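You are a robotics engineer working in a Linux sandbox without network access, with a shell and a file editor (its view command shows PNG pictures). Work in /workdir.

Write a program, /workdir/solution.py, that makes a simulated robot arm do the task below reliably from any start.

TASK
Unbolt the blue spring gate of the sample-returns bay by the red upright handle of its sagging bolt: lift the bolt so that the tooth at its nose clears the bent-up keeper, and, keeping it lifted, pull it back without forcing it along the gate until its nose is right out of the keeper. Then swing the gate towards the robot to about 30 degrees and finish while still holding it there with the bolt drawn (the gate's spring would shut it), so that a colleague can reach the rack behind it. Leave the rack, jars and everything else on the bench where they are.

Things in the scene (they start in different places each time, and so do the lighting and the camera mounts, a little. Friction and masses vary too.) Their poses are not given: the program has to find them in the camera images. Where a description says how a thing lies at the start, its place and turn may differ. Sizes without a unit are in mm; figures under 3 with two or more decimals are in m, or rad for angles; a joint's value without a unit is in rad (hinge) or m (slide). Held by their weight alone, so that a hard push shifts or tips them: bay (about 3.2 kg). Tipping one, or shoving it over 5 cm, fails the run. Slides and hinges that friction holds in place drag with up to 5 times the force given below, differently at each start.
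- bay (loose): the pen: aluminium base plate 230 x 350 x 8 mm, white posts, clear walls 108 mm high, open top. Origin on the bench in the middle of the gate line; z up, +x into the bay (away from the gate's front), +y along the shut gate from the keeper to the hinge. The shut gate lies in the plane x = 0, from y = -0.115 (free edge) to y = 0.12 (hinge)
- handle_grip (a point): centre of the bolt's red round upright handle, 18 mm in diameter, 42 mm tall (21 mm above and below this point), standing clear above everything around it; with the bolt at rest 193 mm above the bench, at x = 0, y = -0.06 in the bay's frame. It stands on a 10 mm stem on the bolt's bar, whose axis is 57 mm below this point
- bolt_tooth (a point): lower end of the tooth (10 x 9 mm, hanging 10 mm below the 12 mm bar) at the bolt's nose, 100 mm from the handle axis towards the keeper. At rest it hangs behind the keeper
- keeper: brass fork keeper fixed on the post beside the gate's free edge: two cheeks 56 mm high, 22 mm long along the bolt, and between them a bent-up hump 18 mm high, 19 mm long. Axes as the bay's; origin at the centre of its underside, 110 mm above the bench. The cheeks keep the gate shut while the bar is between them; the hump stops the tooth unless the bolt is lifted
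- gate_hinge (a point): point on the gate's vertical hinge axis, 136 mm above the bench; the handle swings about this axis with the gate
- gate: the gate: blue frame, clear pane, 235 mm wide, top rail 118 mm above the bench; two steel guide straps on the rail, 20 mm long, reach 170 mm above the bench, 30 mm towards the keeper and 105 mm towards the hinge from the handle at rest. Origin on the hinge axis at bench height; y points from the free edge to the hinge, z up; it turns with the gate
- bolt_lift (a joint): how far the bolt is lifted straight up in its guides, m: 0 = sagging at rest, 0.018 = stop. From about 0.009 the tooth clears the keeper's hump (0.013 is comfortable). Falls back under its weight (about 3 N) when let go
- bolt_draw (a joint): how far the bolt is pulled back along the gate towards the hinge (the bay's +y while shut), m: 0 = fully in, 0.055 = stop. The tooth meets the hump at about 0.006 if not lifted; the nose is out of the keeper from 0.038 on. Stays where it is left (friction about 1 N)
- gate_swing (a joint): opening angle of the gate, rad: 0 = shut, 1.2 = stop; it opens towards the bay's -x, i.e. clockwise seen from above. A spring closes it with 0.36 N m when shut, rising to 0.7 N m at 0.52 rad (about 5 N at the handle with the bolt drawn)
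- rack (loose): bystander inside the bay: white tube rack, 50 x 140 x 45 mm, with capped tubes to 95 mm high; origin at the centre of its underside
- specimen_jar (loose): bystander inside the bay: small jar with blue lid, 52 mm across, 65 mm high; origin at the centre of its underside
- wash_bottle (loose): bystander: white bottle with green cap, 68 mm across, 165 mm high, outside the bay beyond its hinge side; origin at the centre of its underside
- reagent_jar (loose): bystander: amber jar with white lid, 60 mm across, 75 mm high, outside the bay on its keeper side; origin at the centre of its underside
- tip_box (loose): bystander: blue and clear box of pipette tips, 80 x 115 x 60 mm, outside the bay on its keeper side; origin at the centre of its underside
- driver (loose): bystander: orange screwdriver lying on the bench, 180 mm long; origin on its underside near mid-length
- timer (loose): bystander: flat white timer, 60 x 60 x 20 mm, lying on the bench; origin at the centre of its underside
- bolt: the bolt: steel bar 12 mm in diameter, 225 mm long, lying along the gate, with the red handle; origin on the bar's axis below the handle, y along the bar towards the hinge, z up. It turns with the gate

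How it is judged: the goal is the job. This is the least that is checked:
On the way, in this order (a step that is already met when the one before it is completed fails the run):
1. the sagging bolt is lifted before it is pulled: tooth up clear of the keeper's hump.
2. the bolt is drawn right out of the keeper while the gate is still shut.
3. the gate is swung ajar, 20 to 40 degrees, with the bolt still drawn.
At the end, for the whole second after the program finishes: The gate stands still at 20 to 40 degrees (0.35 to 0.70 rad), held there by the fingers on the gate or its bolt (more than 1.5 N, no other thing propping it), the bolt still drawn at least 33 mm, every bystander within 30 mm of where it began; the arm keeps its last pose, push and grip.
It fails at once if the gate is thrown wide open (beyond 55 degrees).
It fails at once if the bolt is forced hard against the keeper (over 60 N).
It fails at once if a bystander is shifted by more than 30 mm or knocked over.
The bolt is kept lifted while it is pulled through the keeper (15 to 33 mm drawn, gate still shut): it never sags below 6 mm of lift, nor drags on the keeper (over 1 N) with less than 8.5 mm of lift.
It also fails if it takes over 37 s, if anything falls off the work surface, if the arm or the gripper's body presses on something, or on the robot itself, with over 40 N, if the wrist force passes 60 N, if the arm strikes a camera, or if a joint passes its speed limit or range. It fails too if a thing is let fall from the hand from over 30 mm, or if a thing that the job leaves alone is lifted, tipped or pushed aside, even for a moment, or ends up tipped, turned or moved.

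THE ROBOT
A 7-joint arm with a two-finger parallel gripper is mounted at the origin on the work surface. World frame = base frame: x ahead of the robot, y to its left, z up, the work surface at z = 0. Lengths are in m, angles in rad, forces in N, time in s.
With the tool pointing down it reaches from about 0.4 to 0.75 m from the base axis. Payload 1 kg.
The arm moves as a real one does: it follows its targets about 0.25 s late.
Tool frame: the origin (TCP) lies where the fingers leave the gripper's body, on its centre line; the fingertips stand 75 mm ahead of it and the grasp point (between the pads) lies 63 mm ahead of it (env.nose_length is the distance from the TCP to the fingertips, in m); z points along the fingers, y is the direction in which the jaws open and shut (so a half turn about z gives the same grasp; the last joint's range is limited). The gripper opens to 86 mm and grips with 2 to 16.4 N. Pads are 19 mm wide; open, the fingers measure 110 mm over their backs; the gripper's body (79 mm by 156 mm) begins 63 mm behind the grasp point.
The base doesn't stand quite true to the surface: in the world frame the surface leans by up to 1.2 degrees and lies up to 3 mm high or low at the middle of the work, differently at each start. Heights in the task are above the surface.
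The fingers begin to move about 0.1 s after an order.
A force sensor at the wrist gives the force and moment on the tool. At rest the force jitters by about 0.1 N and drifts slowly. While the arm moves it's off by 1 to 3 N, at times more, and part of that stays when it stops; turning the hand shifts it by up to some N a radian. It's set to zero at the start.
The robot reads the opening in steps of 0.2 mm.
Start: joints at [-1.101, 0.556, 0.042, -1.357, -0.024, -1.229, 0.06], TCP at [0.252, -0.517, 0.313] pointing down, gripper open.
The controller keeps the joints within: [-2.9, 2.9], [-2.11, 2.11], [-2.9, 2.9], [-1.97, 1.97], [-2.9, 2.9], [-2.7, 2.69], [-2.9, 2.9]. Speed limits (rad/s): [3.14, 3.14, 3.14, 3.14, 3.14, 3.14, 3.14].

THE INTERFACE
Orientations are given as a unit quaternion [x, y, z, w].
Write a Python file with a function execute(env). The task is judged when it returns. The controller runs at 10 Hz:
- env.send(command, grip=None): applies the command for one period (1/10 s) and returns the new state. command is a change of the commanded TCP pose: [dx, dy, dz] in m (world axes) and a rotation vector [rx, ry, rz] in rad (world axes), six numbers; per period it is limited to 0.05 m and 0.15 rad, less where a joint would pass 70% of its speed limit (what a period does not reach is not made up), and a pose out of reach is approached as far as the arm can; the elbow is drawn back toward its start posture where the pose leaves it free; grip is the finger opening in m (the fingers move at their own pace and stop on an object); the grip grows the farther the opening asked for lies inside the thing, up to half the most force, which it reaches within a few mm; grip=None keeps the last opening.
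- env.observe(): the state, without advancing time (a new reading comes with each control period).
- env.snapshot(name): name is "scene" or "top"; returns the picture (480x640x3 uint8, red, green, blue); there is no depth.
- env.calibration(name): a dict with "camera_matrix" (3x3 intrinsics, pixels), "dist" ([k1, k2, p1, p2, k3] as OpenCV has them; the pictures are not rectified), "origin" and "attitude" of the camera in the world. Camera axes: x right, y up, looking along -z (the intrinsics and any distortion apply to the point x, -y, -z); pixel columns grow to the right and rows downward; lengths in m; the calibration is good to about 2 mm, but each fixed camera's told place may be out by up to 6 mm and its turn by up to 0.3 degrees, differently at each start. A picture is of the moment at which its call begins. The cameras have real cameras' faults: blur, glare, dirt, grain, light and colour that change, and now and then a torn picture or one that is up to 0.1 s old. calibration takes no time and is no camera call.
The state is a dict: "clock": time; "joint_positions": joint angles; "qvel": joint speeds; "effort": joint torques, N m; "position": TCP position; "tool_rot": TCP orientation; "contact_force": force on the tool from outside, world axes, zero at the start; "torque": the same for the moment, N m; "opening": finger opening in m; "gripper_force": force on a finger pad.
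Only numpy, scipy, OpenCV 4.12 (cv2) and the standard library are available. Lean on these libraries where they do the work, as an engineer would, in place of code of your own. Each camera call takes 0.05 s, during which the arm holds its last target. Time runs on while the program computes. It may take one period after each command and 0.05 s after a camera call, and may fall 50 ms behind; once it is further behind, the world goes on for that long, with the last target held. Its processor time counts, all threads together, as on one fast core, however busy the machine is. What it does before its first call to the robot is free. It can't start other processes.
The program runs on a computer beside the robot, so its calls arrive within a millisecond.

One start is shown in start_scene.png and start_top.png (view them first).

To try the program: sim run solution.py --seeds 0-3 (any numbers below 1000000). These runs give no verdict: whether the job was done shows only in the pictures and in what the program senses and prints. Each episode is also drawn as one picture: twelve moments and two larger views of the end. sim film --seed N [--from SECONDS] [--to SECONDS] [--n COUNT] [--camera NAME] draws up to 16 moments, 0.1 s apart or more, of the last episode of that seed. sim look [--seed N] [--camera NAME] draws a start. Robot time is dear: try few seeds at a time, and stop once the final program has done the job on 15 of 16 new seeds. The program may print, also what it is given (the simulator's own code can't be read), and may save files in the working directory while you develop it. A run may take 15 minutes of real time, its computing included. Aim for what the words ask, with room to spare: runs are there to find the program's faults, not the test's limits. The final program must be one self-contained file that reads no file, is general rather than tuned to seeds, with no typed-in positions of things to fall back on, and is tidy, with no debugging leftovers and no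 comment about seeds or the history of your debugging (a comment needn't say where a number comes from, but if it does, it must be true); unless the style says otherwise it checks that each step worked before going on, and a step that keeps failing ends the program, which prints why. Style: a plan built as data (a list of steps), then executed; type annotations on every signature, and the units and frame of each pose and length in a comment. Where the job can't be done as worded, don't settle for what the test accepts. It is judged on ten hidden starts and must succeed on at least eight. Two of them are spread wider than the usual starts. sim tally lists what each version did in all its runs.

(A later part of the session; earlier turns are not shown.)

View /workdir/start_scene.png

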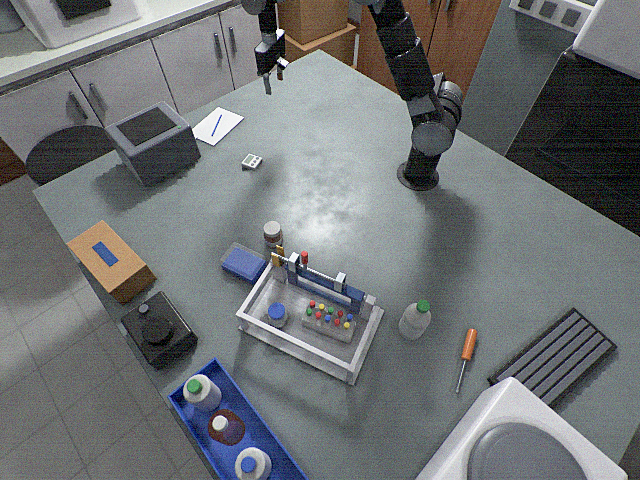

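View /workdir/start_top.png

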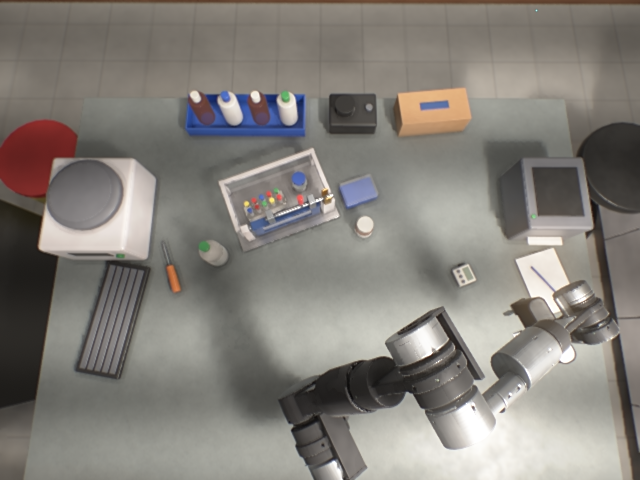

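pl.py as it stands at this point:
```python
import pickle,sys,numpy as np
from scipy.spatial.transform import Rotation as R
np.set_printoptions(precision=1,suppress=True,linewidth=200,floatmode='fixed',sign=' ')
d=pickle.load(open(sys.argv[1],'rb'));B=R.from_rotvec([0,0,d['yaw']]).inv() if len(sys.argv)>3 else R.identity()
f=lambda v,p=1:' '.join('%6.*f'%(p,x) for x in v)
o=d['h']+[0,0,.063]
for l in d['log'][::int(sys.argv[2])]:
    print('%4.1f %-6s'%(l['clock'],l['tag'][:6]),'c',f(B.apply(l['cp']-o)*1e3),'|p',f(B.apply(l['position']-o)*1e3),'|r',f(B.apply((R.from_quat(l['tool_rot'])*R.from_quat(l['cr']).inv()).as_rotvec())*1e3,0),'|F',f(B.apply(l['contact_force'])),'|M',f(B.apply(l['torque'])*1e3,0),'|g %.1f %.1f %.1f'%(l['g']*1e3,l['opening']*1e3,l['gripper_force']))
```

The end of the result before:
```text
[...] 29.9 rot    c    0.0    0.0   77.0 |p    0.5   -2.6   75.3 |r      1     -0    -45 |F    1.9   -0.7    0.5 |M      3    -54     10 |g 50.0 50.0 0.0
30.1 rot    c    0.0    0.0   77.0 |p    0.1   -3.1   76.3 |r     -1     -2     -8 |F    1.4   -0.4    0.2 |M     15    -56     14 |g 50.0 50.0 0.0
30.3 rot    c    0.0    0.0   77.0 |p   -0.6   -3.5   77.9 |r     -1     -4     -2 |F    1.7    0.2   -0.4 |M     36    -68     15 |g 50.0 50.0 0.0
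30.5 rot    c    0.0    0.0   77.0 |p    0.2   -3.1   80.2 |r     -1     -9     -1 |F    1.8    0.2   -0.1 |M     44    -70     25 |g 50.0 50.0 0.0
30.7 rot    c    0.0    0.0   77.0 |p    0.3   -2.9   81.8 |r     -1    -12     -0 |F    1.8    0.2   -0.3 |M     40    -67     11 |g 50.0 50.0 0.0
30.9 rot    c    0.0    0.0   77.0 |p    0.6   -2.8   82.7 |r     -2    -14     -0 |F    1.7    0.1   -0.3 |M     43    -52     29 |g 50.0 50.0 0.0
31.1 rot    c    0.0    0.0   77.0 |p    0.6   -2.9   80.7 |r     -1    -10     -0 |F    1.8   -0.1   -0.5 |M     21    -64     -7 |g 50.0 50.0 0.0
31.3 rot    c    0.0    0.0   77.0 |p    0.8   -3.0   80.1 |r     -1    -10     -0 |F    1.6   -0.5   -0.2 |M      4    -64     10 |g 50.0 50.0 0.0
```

```bash
cd /workdir; cat vis.py exp_common.py > e2.py; cat >> e2.py <<'E'
def execute(env):
    h,yaw=start(env); a=A(env); ims=[]
    B=about_z(yaw); ex,ey,ez=B.apply(np.eye(3))
    a.p=np.array([0.252,-0.517,0.313]); v=a.r.apply([1,0,0]); a.r=down(np.arctan2(v[1],v[0]))
    o=h+[0,0,0.063]
    def F(): return a.st['contact_force']
    def probe(d):
        fs=[]
        for i in range(3): a.wait(.1); fs.append(F())
        f0=np.mean(fs,0); g=a.g
        while g>0.018:
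            g-=0.002; a.wait(.1,g)
            if (F()-f0)@d>0.8: break
        w=a.st['opening']; p=a.st['position']+Rotation.from_quat(a.st['tool_rot']).apply([0,0,.063])
        a.wait(.3,0.08)
        return (p+d*(w/2-.009))@d
    try:
        a.tag='go';a.move(o-0.012*ey+0.06*ez,down(yaw),3.0)
        a.tag='down';a.move(o-0.012*ey+0.008*ez,None,1.2,g=0.07);a.wait(.6)
        a.tag='py'; y=probe(ey); o=o+ey*(y-o@ey)
        a.tag='rot';a.move(o+0.012*ex+0.004*ez,down(yaw+np.pi/2),1.8);a.wait(.7,0.07)
        a.tag='px'; x=probe(-ex); o=o-ex*(x+o@ex)
        print(B.inv().apply(o-h))
        a.tag='cen';a.move(o,None,1.0,g=0.04);a.wait(.6)
        a.tag='grip'
        for g in (.032,.026,.022,.018,.014,.01,.005,0,0,0): a.wait(.1,g)
        ims.append([env.snapshot(n) for n in('scene','top')])
        a.tag='lift'
        for i in range(26):
            a.step(a.p+ez*.001)
            if F()[2]<-9:break
        a.wait(.6)
        ims.append([env.snapshot(n) for n in('scene','top')])
        a.tag='low';a.move(a.p-ez*.006,None,.6);a.wait(.5)
        a.tag='draw';a.move(a.p+ey*.048,None,3);a.wait(.5)
        ims.append([env.snapshot(n) for n in('scene','top')])
        a.tag='swing';c=a.p+ey*.132;p0=a.p;r0=a.r
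        for i in range(1,36):
            u=i/35;T=about_z(-.5236*u*u*(3-2*u));a.step(c+T.apply(p0-c),T*r0)
            if np.linalg.norm(F())>20:break
        a.wait(1.5)
        ims.append([env.snapshot(n) for n in('scene','top')])
    finally:
        pickle.dump(dict(log=a.log,h=h,yaw=yaw,ims=ims),open('e2.pkl','wb'))
E
sim run e2.py --seeds 3; python3 pl.py e2.pkl 1 b | tail -n +40 | cut -c1-200 > o.txt; head -n 105 o.txt
```

```bash
cd /workdir; tail -n +106 o.txt; ls pics
```

```text
seed 3: ran (29.11 s, 0.11 s of it while the program computed)
  peaks (forces smoothed over 0.04 s; joint_speed as a share of its limit): {'wrist_N': 17.54, 'joint_speed': 0.36}
  printed:
    [Sighting(handle=array([ 0.58323727, -0.08485143,  0.193     ]), yaw=0.03263636039447597, score=1.0), Sighting(handle=array([ 0.58493686, -0.09103127,  0.193     ]), yaw=0.027164899187578292, score=0.9069676399230957)]
    [-0.00292879  0.00143468  0.063     ]
seed 3 drawn, picture: /workdir/pics/film_6_3.png
1 run
 4.7 down   c   -0.0  -12.0   11.9 |p   -0.2  -12.0   24.4 |r      0     -0     -1 |F   -0.3   -0.0    0.6 |M      3     28     -3 |g 70.0 69.9 0.0
 4.8 down   c   -0.0  -12.0    9.0 |p   -0.2  -12.0   19.0 |r      0      0     -1 |F   -1.0    0.3   -0.1 |M     10     18     -1 |g 70.0 69.9 0.0
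 4.9 down   c   -0.0  -12.0    8.0 |p   -0.3  -12.0   14.6 |r      0      0     -1 |F   -1.1    0.6    0.0 |M     -4     25     -0 |g 70.0 69.9 0.0
 5.0 down   c   -0.0  -12.0    8.0 |p   -0.4  -12.0   11.6 |r      0      0     -1 |F   -0.7   -0.4    0.2 |M    -17     11     -4 |g 70.0 69.9 0.0
 5.1 down   c   -0.0  -12.0    8.0 |p   -0.4  -12.0    9.9 |r      0      0     -1 |F   -0.3   -0.9    0.4 |M     -6     16    -10 |g 70.0 69.9 0.0
 5.2 down   c   -0.0  -12.0    8.0 |p   -0.4  -12.0    9.1 |r      0      0     -1 |F   -0.7   -0.5    0.3 |M      1     14      7 |g 70.0 69.9 0.0
 5.3 down   c   -0.0  -12.0    8.0 |p   -0.8  -11.9    8.5 |r      0      1     -1 |F   -0.3   -0.3    0.2 |M     14      9     11 |g 70.0 69.9 0.0
 5.4 down   c   -0.0  -12.0    8.0 |p   -1.2  -11.8    8.0 |r      0      2     -1 |F   -0.5   -0.4    0.6 |M      9     21     -1 |g 70.0 69.9 0.0
 5.5 down   c   -0.0  -12.0    8.0 |p   -1.6  -11.8    7.5 |r      0      3     -1 |F   -0.5   -0.5    0.2 |M    -10     24     -4 |g 70.0 69.9 0.0
 5.6 py     c   -0.0  -12.0    8.0 |p   -2.1  -11.7    7.0 |r      1      4     -1 |F   -0.2   -0.4    0.6 |M    -10     10      3 |g 70.0 69.9 0.0
 5.7 py     c   -0.0  -12.0    8.0 |p   -1.8  -11.7    7.2 |r      1      4     -1 |F   -0.5    0.1    1.2 |M      8     -9    -10 |g 70.0 69.9 0.0
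 5.8 py     c   -0.0  -12.0    8.0 |p   -1.1  -11.9    7.8 |r      0      2     -1 |F   -0.3   -0.5    0.7 |M    -17      0     24 |g 70.0 69.9 0.0
 5.9 py     c   -0.0  -12.0    8.0 |p   -0.8  -11.9    8.0 |r      0      1     -1 |F   -0.7   -0.3    0.4 |M     -4     26     -0 |g 68.0 69.9 0.0
 6.0 py     c   -0.0  -12.0    8.0 |p   -0.6  -12.0    8.2 |r      0      0     -1 |F   -0.6   -0.4    0.3 |M    -20     13    -11 |g 66.0 68.2 0.0
 6.1 py     c   -0.0  -12.0    8.0 |p   -0.5  -12.0    8.2 |r      0      0     -1 |F   -0.4   -0.2    0.7 |M     10     13    -11 |g 64.0 66.4 0.0
 6.2 py     c   -0.0  -12.0    8.0 |p   -0.4  -12.0    8.3 |r      0     -0     -1 |F   -0.5   -0.3    0.6 |M      1     17      5 |g 62.0 64.3 0.0
 6.3 py     c   -0.0  -12.0    8.0 |p   -0.3  -12.0    8.3 |r      0     -0     -1 |F   -0.5   -0.1    0.7 |M     -7     24     10 |g 60.0 62.4 0.0
 6.4 py     c   -0.0  -12.0    8.0 |p   -0.3  -12.0    8.4 |r     -0     -1     -1 |F   -0.3   -0.0    0.6 |M      1     27      0 |g 58.0 60.3 0.0
 6.5 py     c   -0.0  -12.0    8.0 |p   -0.3  -12.0    8.4 |r     -0     -1     -1 |F   -0.5   -0.2    0.8 |M     -3     24     -1 |g 56.0 58.4 0.0
 6.6 py     c   -0.0  -12.0    8.0 |p   -0.2  -12.0    8.4 |r     -0     -1     -1 |F   -0.5   -0.1    0.8 |M     -8      9     15 |g 54.0 56.3 0.0
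 6.7 py     c   -0.0  -12.0    8.0 |p   -0.2  -12.0    8.4 |r     -0     -1     -1 |F   -0.5   -0.1    0.7 |M      4     15     14 |g 52.0 54.4 0.0
 6.8 py     c   -0.0  -12.0    8.0 |p   -0.2  -12.0    8.4 |r     -0     -1     -1 |F   -0.5    0.0    0.8 |M     10     17    -18 |g 50.0 52.3 0.0
 6.9 py     c   -0.0  -12.0    8.0 |p   -0.2  -12.0    8.4 |r     -0     -1     -1 |F   -0.3   -0.2    0.8 |M      7     24     -0 |g 48.0 50.2 0.0
 7.0 py     c   -0.0  -12.0    8.0 |p   -0.3  -12.0    8.4 |r      0     -0     -1 |F   -0.6   -0.2    0.7 |M    -11      4      3 |g 46.0 48.3 0.0
 7.1 py     c   -0.0  -12.0    8.0 |p   -0.4  -12.0    8.4 |r      0     -0     -1 |F   -0.7   -0.2    0.8 |M     -4     11    -16 |g 44.0 46.2 0.0
 7.2 py     c   -0.0  -12.0    8.0 |p   -0.4  -11.7    8.3 |r      1     -0     -1 |F   -0.6    0.2    0.9 |M     53     24    -10 |g 42.0 44.3 0.2
 7.3 py     c   -0.0  -12.0    8.0 |p   -0.3  -10.8    8.3 |r      2      0      0 |F   -1.1    0.4    0.8 |M    210     46      1 |g 40.0 42.2 0.5
 7.4 py     c   -0.0  -12.0    8.0 |p   -0.2   -9.9    8.3 |r      3      0      1 |F   -1.2    1.8    1.2 |M    424    113     11 |g 38.0 40.3 1.1
 7.5 py     c   -0.0  -12.0    8.0 |p   -0.2   -9.3    8.3 |r      4      1      1 |F   -1.5    2.8    1.4 |M    658    121      0 |g 80.0 38.4 1.7
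 7.6 py     c   -0.0  -12.0    8.0 |p   -0.6  -13.5    8.5 |r     -2      0     -2 |F   -1.2   -0.6    1.0 |M    -26     15      6 |g 80.0 49.6 0.0
 7.7 py     c   -0.0  -12.0    8.0 |p   -0.9  -14.4    8.5 |r     -3      0     -3 |F   -0.7   -0.8    0.6 |M    -29     24      4 |g 80.0 67.0 0.0
 7.8 rot    c    0.1  -11.9    8.0 |p   -0.4  -12.5    8.4 |r     -1     -0    -15 |F   -1.0   -0.7    0.4 |M     15     11     -6 |g 80.0 78.3 0.0
 7.9 rot    c    0.4  -11.5    7.9 |p   -0.5  -12.8    8.4 |r     -1     -0    -50 |F   -1.1   -0.5    0.5 |M    -13     24    -12 |g 80.0 79.8 0.0
 8.0 rot    c    0.9  -11.0    7.7 |p   -0.4  -12.7    8.4 |r     -1     -0    -96 |F   -0.9   -0.4    0.6 |M      3     33      5 |g 80.0 80.0 0.0
 8.1 rot    c    1.5  -10.3    7.5 |p   -0.2  -12.3    8.4 |r     -0     -0   -145 |F   -0.9   -0.9    1.4 |M    -10     37    -18 |g 80.0 80.0 0.0
 8.2 rot    c    2.3   -9.5    7.2 |p    1.2  -10.7    8.0 |r      0     -1   -187 |F   -2.1   -0.9   -0.3 |M     17     31     -4 |g 80.0 80.0 0.0
 8.3 rot    c    3.1   -8.5    7.0 |p    2.9  -10.1    7.8 |r      0     -2   -225 |F   -1.2   -0.5    1.3 |M     -6     14    -11 |g 80.0 80.0 0.0
 8.4 rot    c    4.0   -7.5    6.7 |p    3.8   -9.6    6.7 |r      0     -1   -257 |F   -1.3   -1.8    1.0 |M    -27     32      0 |g 80.0 80.0 0.0
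 8.5 rot    c    5.0   -6.4    6.3 |p    4.5   -8.6    5.0 |r      1      2   -281 |F   -0.1   -0.6    0.9 |M     -5     26      2 |g 80.0 80.0 0.0
 8.6 rot    c    6.0   -5.3    6.0 |p    5.2   -7.7    4.1 |r      1      3   -298 |F   -0.7   -0.5    0.4 |M     14     29     11 |g 80.0 80.0 0.0
 8.7 rot    c    7.0   -4.2    5.7 |p    6.3   -6.8    3.9 |r      1      2   -307 |F   -0.6   -0.3    0.2 |M     -8     22      9 |g 80.0 80.0 0.0
 8.8 rot    c    8.0   -3.1    5.3 |p    7.3   -5.8    3.5 |r      1      2   -309 |F   -1.5   -1.2    1.3 |M      5     27     -5 |g 80.0 80.0 0.0
 8.9 rot    c    8.9   -2.0    5.0 |p    8.3   -4.8    3.2 |r      1      2   -302 |F   -0.8   -1.5    0.0 |M      4     28     15 |g 80.0 80.0 0.0
 9.0 rot    c    9.7   -1.1    4.8 |p    9.2   -3.7    2.8 |r      2      2   -288 |F    0.1   -1.5    0.1 |M      7     14     20 |g 80.0 80.0 0.0
 9.1 rot    c   10.5   -0.3    4.5 |p   10.1   -2.8    2.5 |r      2      2   -267 |F    0.3   -1.1   -0.1 |M      2     33      1 |g 80.0 80.0 0.0
 9.2 rot    c   11.1    0.4    4.3 |p   10.9   -1.8    2.2 |r      2      2   -238 |F   -1.3   -0.5    1.1 |M     -1     26     -0 |g 80.0 80.0 0.0
 9.3 rot    c   11.6    1.0    4.1 |p   11.7   -1.0    2.0 |r      2      2   -201 |F   -1.9   -2.1    1.4 |M      4     25      8 |g 80.0 80.0 0.0
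 9.4 rot    c   11.9    1.3    4.0 |p   12.3   -0.3    1.8 |r      2      2   -156 |F   -1.8   -1.5    0.9 |M    -12      7     12 |g 80.0 80.0 0.0
 9.5 rot    c   12.0    1.4    4.0 |p   12.8    0.2    1.9 |r      2      1   -103 |F   -0.2   -1.8    1.1 |M    -13     22     -2 |g 80.0 80.0 0.0
 9.6 rot    c   12.0    1.4    4.0 |p   12.9    0.6    1.9 |r      2      2    -57 |F   -1.4   -1.2    0.8 |M     -3     42     21 |g 70.0 80.0 0.0
 9.7 rot    c   12.0    1.4    4.0 |p   12.8    0.3    1.9 |r      2      2    -29 |F   -1.5   -1.5    0.8 |M    -16     15      8 |g 70.0 72.0 0.0
 9.8 rot    c   12.0    1.4    4.0 |p   12.5    1.0    1.8 |r      1      2    -13 |F   -0.9   -0.8    0.6 |M      3     34      2 |g 70.0 70.4 0.0
 9.9 rot    c   12.0    1.4    4.0 |p   11.5    1.2    1.6 |r      1      4     -6 |F   -0.8   -1.2    1.0 |M      2     30     22 |g 70.0 69.9 0.0
10.0 rot    c   12.0    1.4    4.0 |p   10.3    1.1    1.9 |r      1      5     -4 |F   -1.3   -1.2    0.5 |M      2     40      9 |g 70.0 69.9 0.0
10.1 rot    c   12.0    1.4    4.0 |p   10.8    1.4    3.1 |r      0      3     -2 |F   -1.1   -0.6    0.4 |M     -9     24      0 |g 70.0 69.9 0.0
10.2 rot    c   12.0    1.4    4.0 |p   11.0    1.4    4.0 |r     -0      2     -1 |F   -1.0   -1.1    0.5 |M    -17     40      7 |g 70.0 69.9 0.0
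10.3 px     c   12.0    1.4    4.0 |p   11.2    1.4    5.0 |r     -0     -0     -1 |F   -1.5   -1.6    0.5 |M    -20     38     -0 |g 70.0 69.9 0.0
10.4 px     c   12.0    1.4    4.0 |p   11.3    1.5    5.7 |r     -1     -1     -1 |F   -1.4   -1.1   -0.1 |M    -12     37     22 |g 70.0 69.9 0.0
10.5 px     c   12.0    1.4    4.0 |p   11.4    1.5    6.5 |r     -1     -3     -1 |F   -1.7   -0.9    0.6 |M    -17     28     25 |g 70.0 69.9 0.0
10.6 px     c   12.0    1.4    4.0 |p   11.5    1.5    7.2 |r     -1     -4     -1 |F   -1.4   -1.2    0.1 |M    -12     26      4 |g 68.0 69.9 0.0
10.7 px     c   12.0    1.4    4.0 |p   11.7    1.4    7.1 |r     -1     -4     -1 |F   -0.7   -1.0    0.2 |M     -2     43      9 |g 66.0 68.2 0.0
10.8 px     c   12.0    1.4    4.0 |p   11.3    1.5    5.7 |r     -1     -1     -1 |F   -1.3   -0.8    0.2 |M     12     23     11 |g 64.0 66.4 0.0
10.9 px     c   12.0    1.4    4.0 |p   11.4    1.4    5.1 |r     -0     -0     -1 |F   -1.2   -1.1    0.8 |M    -17     25      1 |g 62.0 64.3 0.0
11.0 px     c   12.0    1.4    4.0 |p   11.4    1.4    4.7 |r     -0      0     -1 |F   -0.9   -0.9    0.6 |M     -2     44      2 |g 60.0 62.4 0.0
11.1 px     c   12.0    1.4    4.0 |p   11.4    1.4    4.5 |r     -0      0     -1 |F   -1.1   -1.0    0.6 |M     11     33    -19 |g 58.0 60.3 0.0
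11.2 px     c   12.0    1.4    4.0 |p   11.5    1.4    4.5 |r      0      0     -1 |F   -1.0   -1.0    0.7 |M    -12     28      3 |g 56.0 58.4 0.0
11.3 px     c   12.0    1.4    4.0 |p   11.5    1.4    4.4 |r      0      1     -1 |F   -1.1   -1.0    0.5 |M     -1     26      8 |g 54.0 56.3 0.0
11.4 px     c   12.0    1.4    4.0 |p   11.5    1.4    4.4 |r      0      1     -1 |F   -1.1   -1.0    0.6 |M     -3     16     -6 |g 52.0 54.4 0.0
11.5 px     c   12.0    1.4    4.0 |p   11.5    1.4    4.4 |r      0      0     -1 |F   -1.2   -1.0    0.5 |M     -7     33      7 |g 50.0 52.3 0.0
11.6 px     c   12.0    1.4    4.0 |p   11.5    1.4    4.4 |r      0      0     -1 |F   -1.1   -1.0    0.6 |M      0     27     10 |g 48.0 50.2 0.0
11.7 px     c   12.0    1.4    4.0 |p   11.5    1.5    4.4 |r      0      0     -1 |F   -1.2   -0.9    0.6 |M      4     26      1 |g 46.0 48.3 0.0
11.8 px     c   12.0    1.4    4.0 |p   11.1    1.4    4.3 |r      0      2     -1 |F   -2.2   -0.8    0.8 |M     30    198     15 |g 44.0 46.2 0.4
11.9 px     c   12.0    1.4    4.0 |p   10.5    1.4    4.2 |r      0      4     -2 |F   -3.0   -0.7    1.7 |M     57    465     -9 |g 42.0 44.3 1.1
12.0 px     c   12.0    1.4    4.0 |p    9.8    1.4    4.2 |r      0      6     -2 |F   -4.6   -0.3    2.4 |M    105    746    -16 |g 80.0 42.4 1.9
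12.1 px     c   12.0    1.4    4.0 |p   13.1    1.5    4.6 |r     -0     -5     -0 |F   -0.0   -1.1    0.8 |M    -11    -41     -6 |g 80.0 53.5 0.0
12.2 px     c   12.0    1.4    4.0 |p   12.8    1.6    4.5 |r     -0     -4     -1 |F   -1.0   -1.0    0.6 |M    -18     30     20 |g 80.0 71.0 0.0
12.3 cen    c   11.6    1.4    3.9 |p   12.6    1.3    4.4 |r     -0     -4     -1 |F   -0.9   -1.0    0.4 |M    -16     19      2 |g 40.0 79.0 0.0
12.4 cen    c   10.4    1.4    3.6 |p   12.1    1.4    4.4 |r     -0     -3     -1 |F   -0.8   -1.2    0.7 |M     -3     16     -2 |g 40.0 68.7 0.0
12.5 cen    c    8.8    1.4    3.1 |p   11.7    1.4    4.4 |r     -0     -2     -1 |F   -1.1   -1.0    0.5 |M     -2     52     -3 |g 40.0 51.5 0.0
12.6 cen    c    6.7    1.4    2.6 |p    9.3    1.2    4.2 |r      1      5     -3 |F   -4.9   -0.1    1.5 |M    171    807    -13 |g 40.0 41.6 2.1
12.7 cen    c    4.5    1.4    2.0 |p    8.7    1.2    4.0 |r      0      4     -2 |F   -4.8    0.3    4.6 |M    174    831      1 |g 40.0 40.3 2.0
12.8 cen    c    2.3    1.4    1.4 |p    8.2    0.9    1.5 |r     -0      1     -1 |F   -2.6   -0.9    2.4 |M     15    309     -2 |g 40.0 40.1 0.7
12.9 cen    c    0.3    1.4    0.9 |p    6.3    1.3   -0.5 |r      1      1     -1 |F   -0.2   -0.6   -0.2 |M    -10     24     15 |g 40.0 40.1 0.0
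13.0 cen    c   -1.4    1.4    0.4 |p    3.9    1.6    0.4 |r      1     -0     -1 |F   -0.7   -0.8    0.4 |M    -21     17     11 |g 40.0 39.9 0.0
13.1 cen    c   -2.5    1.4    0.1 |p    1.5    1.3    0.8 |r      0     -0     -1 |F   -1.3   -1.1    0.3 |M      3     38     21 |g 40.0 39.9 0.0
13.2 cen    c   -2.9    1.4    0.0 |p   -0.5    1.4    0.8 |r      0     -0     -1 |F   -1.3   -0.7    0.4 |M      6     41      4 |g 40.0 39.9 0.0
13.3 cen    c   -2.9    1.4    0.0 |p   -1.8    1.5    0.7 |r      0     -0     -1 |F   -1.4   -1.2    0.5 |M     -8     35     17 |g 40.0 39.9 0.0
13.4 cen    c   -2.9    1.4    0.0 |p   -2.6    1.4    0.5 |r     -0     -0     -1 |F   -0.9   -1.2    0.3 |M     -4     45     -2 |g 40.0 39.9 0.0
13.5 cen    c   -2.9    1.4    0.0 |p   -2.9    1.4    0.5 |r     -0     -0     -1 |F   -0.8   -0.8    0.2 |M     -4     33     20 |g 40.0 39.9 0.0
13.6 cen    c   -2.9    1.4    0.0 |p   -3.2    1.4    0.6 |r     -0     -0     -1 |F   -0.9   -1.0   -0.1 |M     10     42     -0 |g 40.0 39.9 0.0
13.7 cen    c   -2.9    1.4    0.0 |p   -3.4    1.5    0.6 |r     -0     -0     -1 |F   -0.9   -0.9    0.3 |M     14     30      3 |g 40.0 39.9 0.0
13.8 cen    c   -2.9    1.4    0.0 |p   -3.7    1.5    0.7 |r     -0     -0     -1 |F   -1.1   -1.1    0.6 |M     -5     14     10 |g 40.0 39.9 0.0
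13.9 grip   c   -2.9    1.4    0.0 |p   -3.9    1.5    0.7 |r     -0      0     -1 |F   -0.8   -0.9    0.3 |M      9     42      9 |g 32.0 39.9 0.0
14.0 grip   c   -2.9    1.4    0.0 |p   -4.1    1.6    0.8 |r     -0      0     -1 |F   -1.0   -0.8    0.6 |M      0     19     -3 |g 26.0 33.4 0.0
14.1 grip   c   -2.9    1.4    0.0 |p   -4.4    1.6    0.8 |r     -0      0     -1 |F   -1.1   -0.6    0.4 |M      6     35      8 |g 22.0 27.1 0.0
14.2 grip   c   -2.9    1.4    0.0 |p   -4.6    1.6    0.9 |r     -0      1     -1 |F   -1.1   -0.8    0.5 |M    -12     22      7 |g 18.0 22.7 0.0
14.3 grip   c   -2.9    1.4    0.0 |p   -3.6    1.7    1.1 |r     -0     -3     -1 |F    0.9   -1.1   -1.5 |M    -81   -285      6 |g 14.0 18.7 0.8
14.4 grip   c   -2.9    1.4    0.0 |p   -3.4    1.7    1.3 |r     -0     -3     -1 |F    0.9   -1.4   -3.2 |M    -69   -360      6 |g 10.0 17.9 8.2
14.5 grip   c   -2.9    1.4    0.0 |p   -3.3    1.7    1.2 |r     -0     -3     -1 |F   -0.2   -0.7   -1.6 |M     -1   -210     23 |g 5.0 17.9 8.2
14.6 grip   c   -2.9    1.4    0.0 |p   -3.2    1.7    1.2 |r      0     -2     -1 |F   -0.7   -0.7   -0.6 |M     23   -122     20 |g 0.0 17.9 8.2
14.7 grip   c   -2.9    1.4    0.0 |p   -3.2    1.7    1.1 |r      0     -2     -1 |F   -1.0   -0.4    0.1 |M     75    -92      3 |g 0.0 17.9 8.2
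14.8 grip   c   -2.9    1.4    0.0 |p   -3.1    1.6    1.1 |r      0     -1     -1 |F   -1.1   -0.3    1.0 |M    106    -67     -9 |g 0.0 17.9 8.2
15.0 lift   c   -2.9    1.4    1.0 |p   -3.1    1.7    1.1 |r      0     -1     -1 |F   -1.5   -0.1    2.1 |M    167    -31     -1 |g 0.0 17.9 8.2
15.1 lift   c   -2.9    1.4    2.0 |p   -3.1    1.6    1.1 |r      0     -1     -1 |F   -1.1    0.1    1.8 |M    167    -85     23 |g 0.0 17.9 8.2
15.2 lift   c   -2.9    1.4    3.0 |p   -3.1    1.6    1.1 |r      0     -1     -1 |F   -0.7   -0.1    0.3 |M    113   -187     -9 |g 0.0 17.9 8.2
```

```text
15.3 lift   c   -2.9    1.4    4.0 |p   -3.2    1.6    1.1 |r      1     -0     -1 |F    0.0   -0.4   -1.9 |M     67   -332     10 |g 0.0 17.9 8.2
15.4 lift   c   -2.9    1.4    5.0 |p   -3.2    1.6    1.3 |r      1      1     -1 |F    1.0   -0.4   -3.4 |M     52   -470      9 |g 0.0 17.9 8.2
15.5 lift   c   -2.9    1.4    6.0 |p   -3.1    1.6    2.3 |r      1      1     -1 |F    1.3   -0.6   -3.3 |M     57   -458    -11 |g 0.0 17.9 8.2
15.6 lift   c   -2.9    1.4    7.0 |p   -3.1    1.6    2.8 |r      1      2     -1 |F    1.3   -0.5   -3.4 |M     70   -510      3 |g 0.0 17.9 8.2
15.7 lift   c   -2.9    1.4    8.0 |p   -3.2    1.6    3.5 |r      1      3     -1 |F    1.9   -0.6   -3.0 |M     91   -528     -9 |g 0.0 17.9 8.2
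15.8 lift   c   -2.9    1.4    9.0 |p   -3.3    1.6    4.0 |r      1      4     -1 |F    1.8   -0.6   -3.2 |M     69   -538    -22 |g 0.0 17.9 8.2
15.9 lift   c   -2.9    1.4   10.0 |p   -3.5    1.6    5.6 |r      1      4     -1 |F    1.3   -0.6   -3.4 |M    103   -507    -12 |g 0.0 17.9 8.2
16.0 lift   c   -2.9    1.4   11.0 |p   -3.4    1.6    7.8 |r      1      2     -1 |F    1.1   -0.9   -3.1 |M    106   -463    -16 |g 0.0 17.9 8.2
16.1 lift   c   -2.9    1.4   12.0 |p   -3.5    1.6    9.4 |r      0      1     -1 |F    0.7   -0.4   -4.0 |M    123   -445      0 |g 0.0 17.9 8.2
16.2 lift   c   -2.9    1.4   13.0 |p   -3.5    1.6   10.7 |r      0      1     -1 |F    1.2   -0.6   -2.9 |M    110   -455     -6 |g 0.0 17.9 8.2
16.3 lift   c   -2.9    1.4   14.0 |p   -3.5    1.6   11.8 |r      0      1     -1 |F    1.0   -0.5   -2.6 |M    124   -432      2 |g 0.0 17.9 8.2
16.4 lift   c   -2.9    1.4   15.0 |p   -3.4    1.6   12.9 |r      0      0     -1 |F    0.3   -0.6   -2.9 |M    141   -424    -10 |g 0.0 17.9 8.2
16.5 lift   c   -2.9    1.4   16.0 |p   -3.5    1.6   13.9 |r      0      0     -1 |F    0.3   -0.4   -2.9 |M    143   -413     -6 |g 0.0 17.9 8.2
16.6 lift   c   -2.9    1.4   17.0 |p   -3.5    1.5   14.9 |r      0      1     -1 |F    0.5   -0.0   -3.0 |M    163   -397      8 |g 0.0 17.9 8.2
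16.7 lift   c   -2.9    1.4   18.0 |p   -3.5    1.5   15.9 |r      0      1     -1 |F    0.5   -0.6   -2.9 |M    175   -400     -5 |g 0.0 17.9 8.2
16.8 lift   c   -2.9    1.4   19.0 |p   -3.5    1.5   16.9 |r      0      1     -1 |F    0.1   -0.1   -3.7 |M    170   -374      5 |g 0.0 17.9 8.2
16.9 lift   c   -2.9    1.4   20.0 |p   -3.5    1.5   17.9 |r      0      1     -1 |F    0.0    0.5   -3.2 |M    190   -361     -5 |g 0.0 17.9 8.2
17.0 lift   c   -2.9    1.4   21.0 |p   -3.5    1.5   18.9 |r      0      1     -1 |F    0.3    0.3   -2.9 |M    203   -331     20 |g 0.0 17.9 8.2
17.1 lift   c   -2.9    1.4   22.0 |p   -3.5    1.5   19.2 |r      0      1     -1 |F    1.2   -0.0   -5.5 |M    138   -456      6 |g 0.0 17.9 8.2
17.2 lift   c   -2.9    1.4   23.0 |p   -3.9    1.5   19.2 |r      1      3     -2 |F    1.8   -0.5   -8.7 |M     69   -562    -21 |g 0.0 17.9 8.2
17.3 lift   c   -2.9    1.4   24.0 |p   -4.4    1.5   19.3 |r      1      5     -2 |F    1.9   -0.8  -12.5 |M     -9   -603    -46 |g 0.0 17.9 8.2
17.4 lift   c   -2.9    1.4   24.0 |p   -4.9    1.4   19.4 |r      2      7     -3 |F    1.6   -1.3  -16.2 |M   -100   -615    -37 |g 0.0 17.9 8.2
17.5 lift   c   -2.9    1.4   24.0 |p   -5.3    1.5   20.1 |r      2      8     -1 |F    1.1   -1.3  -17.1 |M    -64   -493      9 |g 0.0 17.9 8.2
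17.6 lift   c   -2.9    1.4   24.0 |p   -4.4    1.5   22.2 |r      1      4     -1 |F    1.0   -0.9  -16.2 |M    -57   -492     25 |g 0.0 17.9 8.2
17.7 lift   c   -2.9    1.4   24.0 |p   -3.9    1.6   23.2 |r      1      2     -1 |F    1.8   -1.1  -16.5 |M    -43   -494     -1 |g 0.0 17.9 8.2
17.8 lift   c   -2.9    1.4   24.0 |p   -3.9    1.6   23.4 |r      1      2     -1 |F    1.3   -1.2  -17.4 |M    -48   -481      1 |g 0.0 17.9 8.2
17.9 lift   c   -2.9    1.4   24.0 |p   -3.8    1.6   23.7 |r      1      2     -1 |F    0.9   -1.0  -17.2 |M    -34   -495      4 |g 0.0 17.9 8.2
18.1 low    c   -2.9    1.4   23.6 |p   -3.6    1.6   24.0 |r      0      1     -1 |F    1.1   -1.3  -17.5 |M    -30   -451     25 |g 0.0 17.9 8.2
18.2 low    c   -2.9    1.4   22.4 |p   -3.6    1.6   24.0 |r      0      1     -1 |F    1.3   -1.1  -17.5 |M    -29   -465      4 |g 0.0 17.9 8.2
18.3 low    c   -2.9    1.4   21.0 |p   -3.6    1.6   24.0 |r      0      1     -1 |F    1.5   -1.1  -17.6 |M     -5   -483     13 |g 0.0 17.9 8.2
18.4 low    c   -2.9    1.4   19.6 |p   -3.6    1.6   24.0 |r      0      1     -1 |F    0.8   -0.9  -16.7 |M     32   -415      8 |g 0.0 17.9 8.2
18.5 low    c   -2.9    1.4   18.4 |p   -3.6    1.6   24.1 |r      0     -0     -1 |F   -0.4   -0.7  -15.9 |M     90   -111     18 |g 0.0 17.9 8.2
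18.6 low    c   -2.9    1.4   18.0 |p   -3.4    1.6   24.1 |r      0     -2     -1 |F   -2.1    0.0  -15.1 |M    202    209     18 |g 0.0 17.9 8.2
18.7 low    c   -2.9    1.4   18.0 |p   -3.4    1.6   24.0 |r     -0     -3     -1 |F   -3.5    0.7  -13.2 |M    310    419     31 |g 0.0 17.9 8.2
18.8 low    c   -2.9    1.4   18.0 |p   -3.4    1.6   24.0 |r     -1     -4     -1 |F   -4.5    1.3   -9.4 |M    432    629     28 |g 0.0 17.9 8.2
18.9 low    c   -2.9    1.4   18.0 |p   -3.0    1.4   23.9 |r     -2     -5     -0 |F   -5.1    1.8   -3.9 |M    499    840     30 |g 0.0 17.9 8.2
19.0 low    c   -2.9    1.4   18.0 |p   -2.6    1.1   23.9 |r     -2     -6     -0 |F   -5.4    1.5   -2.7 |M    516    812     54 |g 0.0 17.9 8.2
19.1 low    c   -2.9    1.4   18.0 |p   -2.6    1.1   23.2 |r     -2     -5     -0 |F   -5.4    1.7   -2.9 |M    509    810     59 |g 0.0 17.9 8.2
19.2 draw   c   -2.9    1.6   18.0 |p   -2.6    1.1   23.1 |r     -2     -5     -0 |F   -5.4    1.6   -2.9 |M    496    806     53 |g 0.0 17.9 8.2
19.3 draw   c   -2.9    2.0   18.0 |p   -2.6    1.1   23.1 |r     -2     -5     -1 |F   -5.3    1.4   -2.7 |M    494    779     65 |g 0.0 17.9 8.2
19.4 draw   c   -2.9    2.8   18.0 |p   -2.6    1.1   22.8 |r     -2     -5     -1 |F   -5.3    0.9   -2.5 |M    432    798     55 |g 0.0 17.9 8.2
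19.5 draw   c   -2.9    3.8   18.0 |p   -2.6    1.2   22.0 |r     -3     -5     -0 |F   -4.7    0.1   -2.9 |M    341    727     64 |g 0.0 17.9 8.2
19.6 draw   c   -2.9    5.0   18.0 |p   -2.6    1.2   20.7 |r     -3     -5      0 |F   -4.4   -0.4   -2.5 |M    176    619     41 |g 0.0 17.9 8.2
19.7 draw   c   -2.9    6.4   18.0 |p   -2.6    1.3   20.0 |r     -4     -4     -0 |F   -3.7   -1.7   -2.5 |M    -69    498     51 |g 0.0 17.9 8.2
19.8 draw   c   -2.9    8.1   18.0 |p   -2.6    1.4   19.8 |r     -6     -4     -2 |F   -2.8   -3.6   -2.3 |M   -367    412     74 |g 0.0 17.9 8.2
19.9 draw   c   -2.9    9.9   18.0 |p   -2.7    1.9   19.6 |r     -6     -4     -3 |F   -2.9   -4.6   -2.2 |M   -593    304     91 |g 0.0 17.9 8.2
20.0 draw   c   -2.9   11.8   18.0 |p   -2.7    4.6   19.0 |r     -4     -4     -3 |F   -2.7   -3.9   -2.3 |M   -577    224     73 |g 0.0 17.9 8.2
20.1 draw   c   -2.9   13.9   18.0 |p   -2.7    7.5   18.6 |r     -3     -3     -3 |F   -2.3   -5.0   -3.5 |M   -584    178     73 |g 0.0 17.9 8.2
20.2 draw   c   -2.9   16.1   18.0 |p   -2.7    9.8   18.1 |r     -2     -2     -3 |F   -2.3   -4.7   -2.7 |M   -601    117     63 |g 0.0 17.9 8.2
20.3 draw   c   -2.9   18.3   18.0 |p   -2.7   12.4   17.7 |r     -1     -1     -2 |F   -2.7   -4.1   -3.2 |M   -596     46     64 |g 0.0 17.9 8.2
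20.4 draw   c   -2.9   20.7   18.0 |p   -2.7   14.8   17.3 |r     -1     -0     -2 |F   -1.7   -4.8   -2.9 |M   -606    -37     55 |g 0.0 17.9 8.2
20.5 draw   c   -2.9   23.0   18.0 |p   -2.7   17.2   17.0 |r     -0      0     -2 |F   -1.4   -4.5   -2.1 |M   -613    -84     55 |g 0.0 17.9 8.2
20.6 draw   c   -2.9   25.4   18.0 |p   -2.7   19.8   16.5 |r     -0      1     -1 |F   -0.2   -4.4   -2.1 |M   -591   -157     53 |g 0.0 17.9 8.2
20.7 draw   c   -2.9   27.8   18.0 |p   -2.7   22.3   16.2 |r      0      2     -1 |F   -0.9   -5.2   -3.0 |M   -595   -248     35 |g 0.0 17.9 8.2
20.8 draw   c   -2.9   30.2   18.0 |p   -2.8   24.8   17.0 |r      0      1     -1 |F   -0.2   -4.7   -3.2 |M   -614   -268     44 |g 0.0 17.9 8.2
20.9 draw   c   -2.9   32.5   18.0 |p   -2.9   27.3   17.7 |r      0     -0     -1 |F    0.4   -4.5   -2.8 |M   -620   -266     20 |g 0.0 17.9 8.2
21.0 draw   c   -2.9   34.8   18.0 |p   -2.9   29.8   18.1 |r      1     -0     -0 |F    0.3   -4.1   -3.4 |M   -601   -298     34 |g 0.0 17.9 8.2
21.1 draw   c   -2.9   37.0   18.0 |p   -3.0   32.3   18.3 |r      1     -0     -0 |F   -0.0   -4.4   -3.0 |M   -614   -324     35 |g 0.0 17.9 8.2
21.2 draw   c   -2.9   39.1   18.0 |p   -3.0   34.7   18.3 |r      1     -0     -0 |F    1.0   -4.5   -3.0 |M   -604   -358     25 |g 0.0 17.9 8.2
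21.3 draw   c   -2.9   41.0   18.0 |p   -3.0   36.7   18.4 |r      1     -0     -0 |F    0.7   -4.4   -3.0 |M   -573   -381     41 |g 0.0 17.9 8.2
21.4 draw   c   -2.9   42.8   18.0 |p   -3.1   38.3   18.5 |r     -0     -1     -1 |F    1.1   -4.5   -2.6 |M   -607   -430     34 |g 0.0 17.9 8.2
21.5 draw   c   -2.9   44.4   18.0 |p   -3.1   40.2   18.5 |r     -0     -1     -1 |F    1.1   -4.1   -2.5 |M   -591   -441     25 |g 0.0 17.9 8.2
21.6 draw   c   -2.9   45.9   18.0 |p   -3.1   42.1   18.5 |r     -0     -1     -1 |F    0.7   -4.7   -2.6 |M   -641   -441     43 |g 0.0 17.9 8.2
21.7 draw   c   -2.9   47.1   18.0 |p   -3.1   43.8   18.5 |r      0     -1     -1 |F    1.4   -4.3   -2.2 |M   -591   -446     38 |g 0.0 17.9 8.2
21.8 draw   c   -2.9   48.1   18.0 |p   -3.2   45.2   18.5 |r     -0     -1     -1 |F    1.5   -4.5   -2.2 |M   -593   -480     31 |g 0.0 17.9 8.2
21.9 draw   c   -2.9   48.8   18.0 |p   -3.2   46.4   18.6 |r     -0     -1     -1 |F    1.4   -4.1   -2.5 |M   -596   -478     37 |g 0.0 17.9 8.2
22.0 draw   c   -2.9   49.3   18.0 |p   -3.2   47.4   18.5 |r     -0     -1     -1 |F    1.4   -4.2   -2.6 |M   -627   -469     17 |g 0.0 17.9 8.2
22.1 draw   c   -2.9   49.4   18.0 |p   -3.2   48.4   18.5 |r      0     -1     -1 |F    1.6   -4.7   -2.8 |M   -582   -508     32 |g 0.0 17.9 8.2
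22.2 draw   c   -2.9   49.4   18.0 |p   -3.2   48.9   18.5 |r      0     -1     -1 |F    1.6   -4.5   -2.6 |M   -589   -516     35 |g 0.0 17.9 8.2
22.3 draw   c   -2.9   49.4   18.0 |p   -3.2   49.1   18.5 |r     -0     -1     -1 |F    1.5   -4.3   -2.4 |M   -591   -542     23 |g 0.0 17.9 8.2
22.4 draw   c   -2.9   49.4   18.0 |p   -3.2   49.2   18.5 |r     -0     -1     -1 |F    1.6   -4.3   -2.4 |M   -577   -544     31 |g 0.0 17.9 8.2
22.5 draw   c   -2.9   49.4   18.0 |p   -3.2   49.3   18.5 |r      0     -1     -1 |F    1.5   -4.2   -2.2 |M   -595   -535     30 |g 0.0 17.9 8.2
22.6 draw   c   -2.9   49.4   18.0 |p   -3.2   49.4   18.5 |r      0     -1     -1 |F    1.8   -4.5   -2.5 |M   -595   -552     33 |g 0.0 17.9 8.2
22.8 swing  c   -3.1   49.4   18.0 |p   -3.2   49.4   18.5 |r      0     -1     -0 |F    1.9   -4.4   -2.6 |M   -593   -580     39 |g 0.0 17.9 8.2
22.9 swing  c   -3.6   49.4   18.0 |p   -3.2   49.4   18.5 |r     -0     -1      4 |F    2.0   -4.3   -2.7 |M   -576   -588     26 |g 0.0 17.9 8.2
23.0 swing  c   -4.4   49.4   18.0 |p   -3.3   49.5   18.5 |r      0     -1      8 |F    2.4   -4.5   -2.4 |M   -537   -606     35 |g 0.0 17.9 8.2
23.1 swing  c   -5.4   49.5   18.0 |p   -4.0   49.5   18.1 |r      0      0     12 |F    2.0   -4.1   -2.7 |M   -589   -623     36 |g 0.0 17.9 8.2
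23.2 swing  c   -6.8   49.5   18.0 |p   -4.9   49.5   18.2 |r      0      1     17 |F    2.2   -4.0   -2.6 |M   -579   -651     11 |g 0.0 17.9 8.2
23.3 swing  c   -8.3   49.5   18.0 |p   -5.7   49.5   18.4 |r      0     -0     22 |F    3.2   -4.2   -2.8 |M   -576   -657     33 |g 0.0 17.9 8.2
23.4 swing  c  -10.1   49.6   18.0 |p   -6.9   49.5   18.4 |r      0     -0     26 |F    2.5   -4.6   -3.2 |M   -570   -641     19 |g 0.0 17.9 8.2
23.5 swing  c  -12.1   49.8   18.0 |p   -8.4   49.6   18.4 |r      0     -0     30 |F    2.1   -4.3   -3.2 |M   -591   -652      7 |g 0.0 17.9 8.2
23.6 swing  c  -14.3   49.9   18.0 |p  -10.0   49.6   18.5 |r      0     -0     34 |F    2.6   -4.2   -3.1 |M   -587   -643     20 |g 0.0 17.9 8.2
23.7 swing  c  -16.6   50.1   18.0 |p  -11.9   49.7   18.5 |r     -0     -0     37 |F    2.2   -4.3   -2.7 |M   -588   -648     24 |g 0.0 17.9 8.2
23.8 swing  c  -19.1   50.4   18.0 |p  -14.0   49.9   18.5 |r     -0     -0     40 |F    2.4   -3.7   -3.0 |M   -595   -670     23 |g 0.0 17.9 8.2
23.9 swing  c  -21.7   50.8   18.0 |p  -16.2   50.1   18.5 |r     -0     -0     43 |F    2.6   -3.6   -2.5 |M   -598   -671     27 |g 0.0 17.9 8.2
24.0 swing  c  -24.4   51.2   18.0 |p  -18.6   50.3   18.5 |r     -0     -0     45 |F    2.8   -4.0   -2.9 |M   -606   -672     28 |g 0.0 17.9 8.2
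24.1 swing  c  -27.1   51.7   18.0 |p  -21.2   50.6   18.5 |r     -0     -0     47 |F    2.7   -3.8   -2.9 |M   -615   -673     27 |g 0.0 17.9 8.2
24.2 swing  c  -29.9   52.2   18.0 |p  -23.8   51.0   18.5 |r     -0     -0     48 |F    3.0   -4.3   -3.0 |M   -629   -675      9 |g 0.0 17.9 8.2
24.3 swing  c  -32.8   52.9   18.0 |p  -26.5   51.5   18.5 |r     -0     -1     50 |F    2.6   -4.2   -3.4 |M   -620   -686      8 |g 0.0 17.9 8.2
24.4 swing  c  -35.7   53.6   18.0 |p  -29.3   52.0   18.5 |r     -0     -1     51 |F    2.4   -4.0   -2.9 |M   -646   -692      1 |g 0.0 17.9 8.2
24.5 swing  c  -38.5   54.3   18.0 |p  -32.1   52.6   18.6 |r     -0     -1     51 |F    2.2   -4.6   -2.1 |M   -659   -704     18 |g 0.0 17.9 8.2
24.6 swing  c  -41.4   55.2   18.0 |p  -34.9   53.2   18.7 |r     -0     -1     51 |F    3.1   -4.4   -2.2 |M   -661   -721     15 |g 0.0 17.9 8.2
24.7 swing  c  -44.1   56.0   18.0 |p  -37.7   53.9   18.7 |r     -0     -1     51 |F    3.4   -5.9   -2.4 |M   -653   -693     28 |g 0.0 17.9 8.2
24.8 swing  c  -46.9   57.0   18.0 |p  -40.5   54.7   18.8 |r     -0     -1     51 |F    2.8   -4.6   -3.1 |M   -659   -700     11 |g 0.0 17.9 8.2
24.9 swing  c  -49.5   57.9   18.0 |p  -43.2   55.6   18.8 |r     -1     -1     50 |F    2.8   -4.6   -2.8 |M   -673   -724     21 |g 0.0 17.9 8.2
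25.0 swing  c  -52.0   58.9   18.0 |p  -45.9   56.5   18.9 |r     -1     -2     49 |F    3.0   -3.7   -2.3 |M   -682   -730     19 |g 0.0 17.9 8.2
25.1 swing  c  -54.4   59.9   18.0 |p  -48.5   57.4   19.0 |r     -1     -2     47 |F    3.3   -3.8   -3.0 |M   -676   -718     31 |g 0.0 17.9 8.2
25.2 swing  c  -56.7   60.9   18.0 |p  -51.0   58.3   19.0 |r     -1     -2     45 |F    2.8   -4.4   -2.6 |M   -673   -716     15 |g 0.0 17.9 8.2
25.3 swing  c  -58.9   61.9   18.0 |p  -53.5   59.3   19.0 |r     -1     -2     43 |F    2.9   -5.3   -2.3 |M   -689   -714      8 |g 0.0 17.9 8.2
25.4 swing  c  -60.8   62.8   18.0 |p  -55.8   60.2   19.1 |r     -1     -2     41 |F    3.0   -3.9   -2.9 |M   -679   -728      3 |g 0.0 17.9 8.2
25.5 swing  c  -62.6   63.7   18.0 |p  -57.9   61.2   19.1 |r     -1     -2     38 |F    2.7   -5.0   -2.8 |M   -681   -723      1 |g 0.0 17.9 8.1
25.6 swing  c  -64.2   64.5   18.0 |p  -59.9   62.1   19.2 |r     -1     -3     34 |F    3.1   -4.8   -3.0 |M   -707   -705     -3 |g 0.0 17.9 8.1
25.7 swing  c  -65.6   65.3   18.0 |p  -61.7   63.0   19.2 |r     -1     -3     31 |F    2.8   -5.2   -2.8 |M   -686   -739      6 |g 0.0 17.9 8.1
25.8 swing  c  -66.8   65.9   18.0 |p  -63.3   63.8   19.3 |r     -1     -3     27 |F    3.6   -4.3   -2.5 |M   -692   -732     11 |g 0.0 17.9 8.1
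25.9 swing  c  -67.7   66.4   18.0 |p  -64.8   64.6   19.3 |r     -1     -3     23 |F    3.4   -5.1   -2.4 |M   -705   -754     -1 |g 0.0 17.9 8.1
26.0 swing  c  -68.4   66.8   18.0 |p  -66.0   65.2   19.3 |r     -1     -3     18 |F    3.3   -4.1   -3.9 |M   -687   -731    -10 |g 0.0 17.9 8.1
26.1 swing  c  -68.8   67.0   18.0 |p  -67.0   65.8   19.3 |r     -1     -3     13 |F    2.9   -3.8   -3.3 |M   -687   -724     -4 |g 0.0 17.9 8.1
26.2 swing  c  -68.9   67.1   18.0 |p  -67.8   66.2   19.4 |r     -1     -3      7 |F    3.6   -4.5   -3.3 |M   -692   -747    -14 |g 0.0 17.9 8.1
26.3 swing  c  -68.9   67.1   18.0 |p  -68.3   66.5   19.4 |r     -0     -3      2 |F    3.6   -4.3   -3.2 |M   -641   -748     -3 |g 0.0 17.9 8.1
26.4 swing  c  -68.9   67.1   18.0 |p  -68.6   66.6   19.5 |r      0     -4     -1 |F    3.7   -4.1   -3.0 |M   -583   -784     16 |g 0.0 17.9 8.1
26.5 swing  c  -68.9   67.1   18.0 |p  -68.8   66.7   19.6 |r      0     -4     -3 |F    3.4   -3.7   -3.0 |M   -549   -782      7 |g 0.0 17.9 8.1
26.6 swing  c  -68.9   67.1   18.0 |p  -69.0   66.8   19.7 |r      0     -4     -4 |F    3.7   -3.8   -3.0 |M   -507   -812     19 |g 0.0 17.9 8.1
26.7 swing  c  -68.9   67.1   18.0 |p  -69.1   66.8   19.8 |r      0     -5     -6 |F    3.8   -3.5   -2.9 |M   -496   -811      3 |g 0.0 17.9 8.1
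26.8 swing  c  -68.9   67.1   18.0 |p  -69.3   66.9   19.8 |r      0     -4     -6 |F    3.8   -4.3   -2.8 |M   -607   -764     -0 |g 0.0 17.9 8.1
26.9 swing  c  -68.9   67.1   18.0 |p  -69.5   67.1   19.8 |r      0     -4     -6 |F    3.4   -4.8   -2.8 |M   -709   -745    -18 |g 0.0 17.9 8.1
27.0 swing  c  -68.9   67.1   18.0 |p  -69.6   67.4   19.8 |r      0     -4     -6 |F    3.3   -4.5   -2.6 |M   -650   -702    -19 |g 0.0 17.9 8.1
27.1 swing  c  -68.9   67.1   18.0 |p  -69.5   67.8   19.8 |r      1     -4     -5 |F    3.4   -4.4   -2.8 |M   -600   -727    -13 |g 0.0 17.9 8.1
27.2 swing  c  -68.9   67.1   18.0 |p  -69.5   67.9   19.8 |r      1     -4     -5 |F    3.3   -4.3   -2.7 |M   -624   -750     -4 |g 0.0 17.9 8.1
27.3 swing  c  -68.9   67.1   18.0 |p  -69.5   67.9   19.8 |r      1     -4     -5 |F    3.3   -4.4   -2.7 |M   -628   -747    -30 |g 0.0 17.9 8.1
27.4 swing  c  -68.9   67.1   18.0 |p  -69.5   67.9   19.8 |r      1     -4     -5 |F    3.2   -4.4   -2.7 |M   -607   -732    -20 |g 0.0 17.9 8.1
27.5 swing  c  -68.9   67.1   18.0 |p  -69.4   67.9   19.8 |r      1     -4     -5 |F    3.3   -4.3   -2.7 |M   -599   -732    -17 |g 0.0 17.9 8.1
27.6 swing  c  -68.9   67.1   18.0 |p  -69.4   67.9   19.8 |r      1     -4     -5 |F    3.3   -4.4   -2.7 |M   -587   -736     -2 |g 0.0 17.9 8.1
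27.7 swing  c  -68.9   67.1   18.0 |p  -69.4   67.9   19.8 |r      1     -4     -5 |F    3.2   -4.5   -2.8 |M   -611   -729    -19 |g 0.0 17.9 8.1
film_5_4.png
film_6_3.png
look_1.png
```

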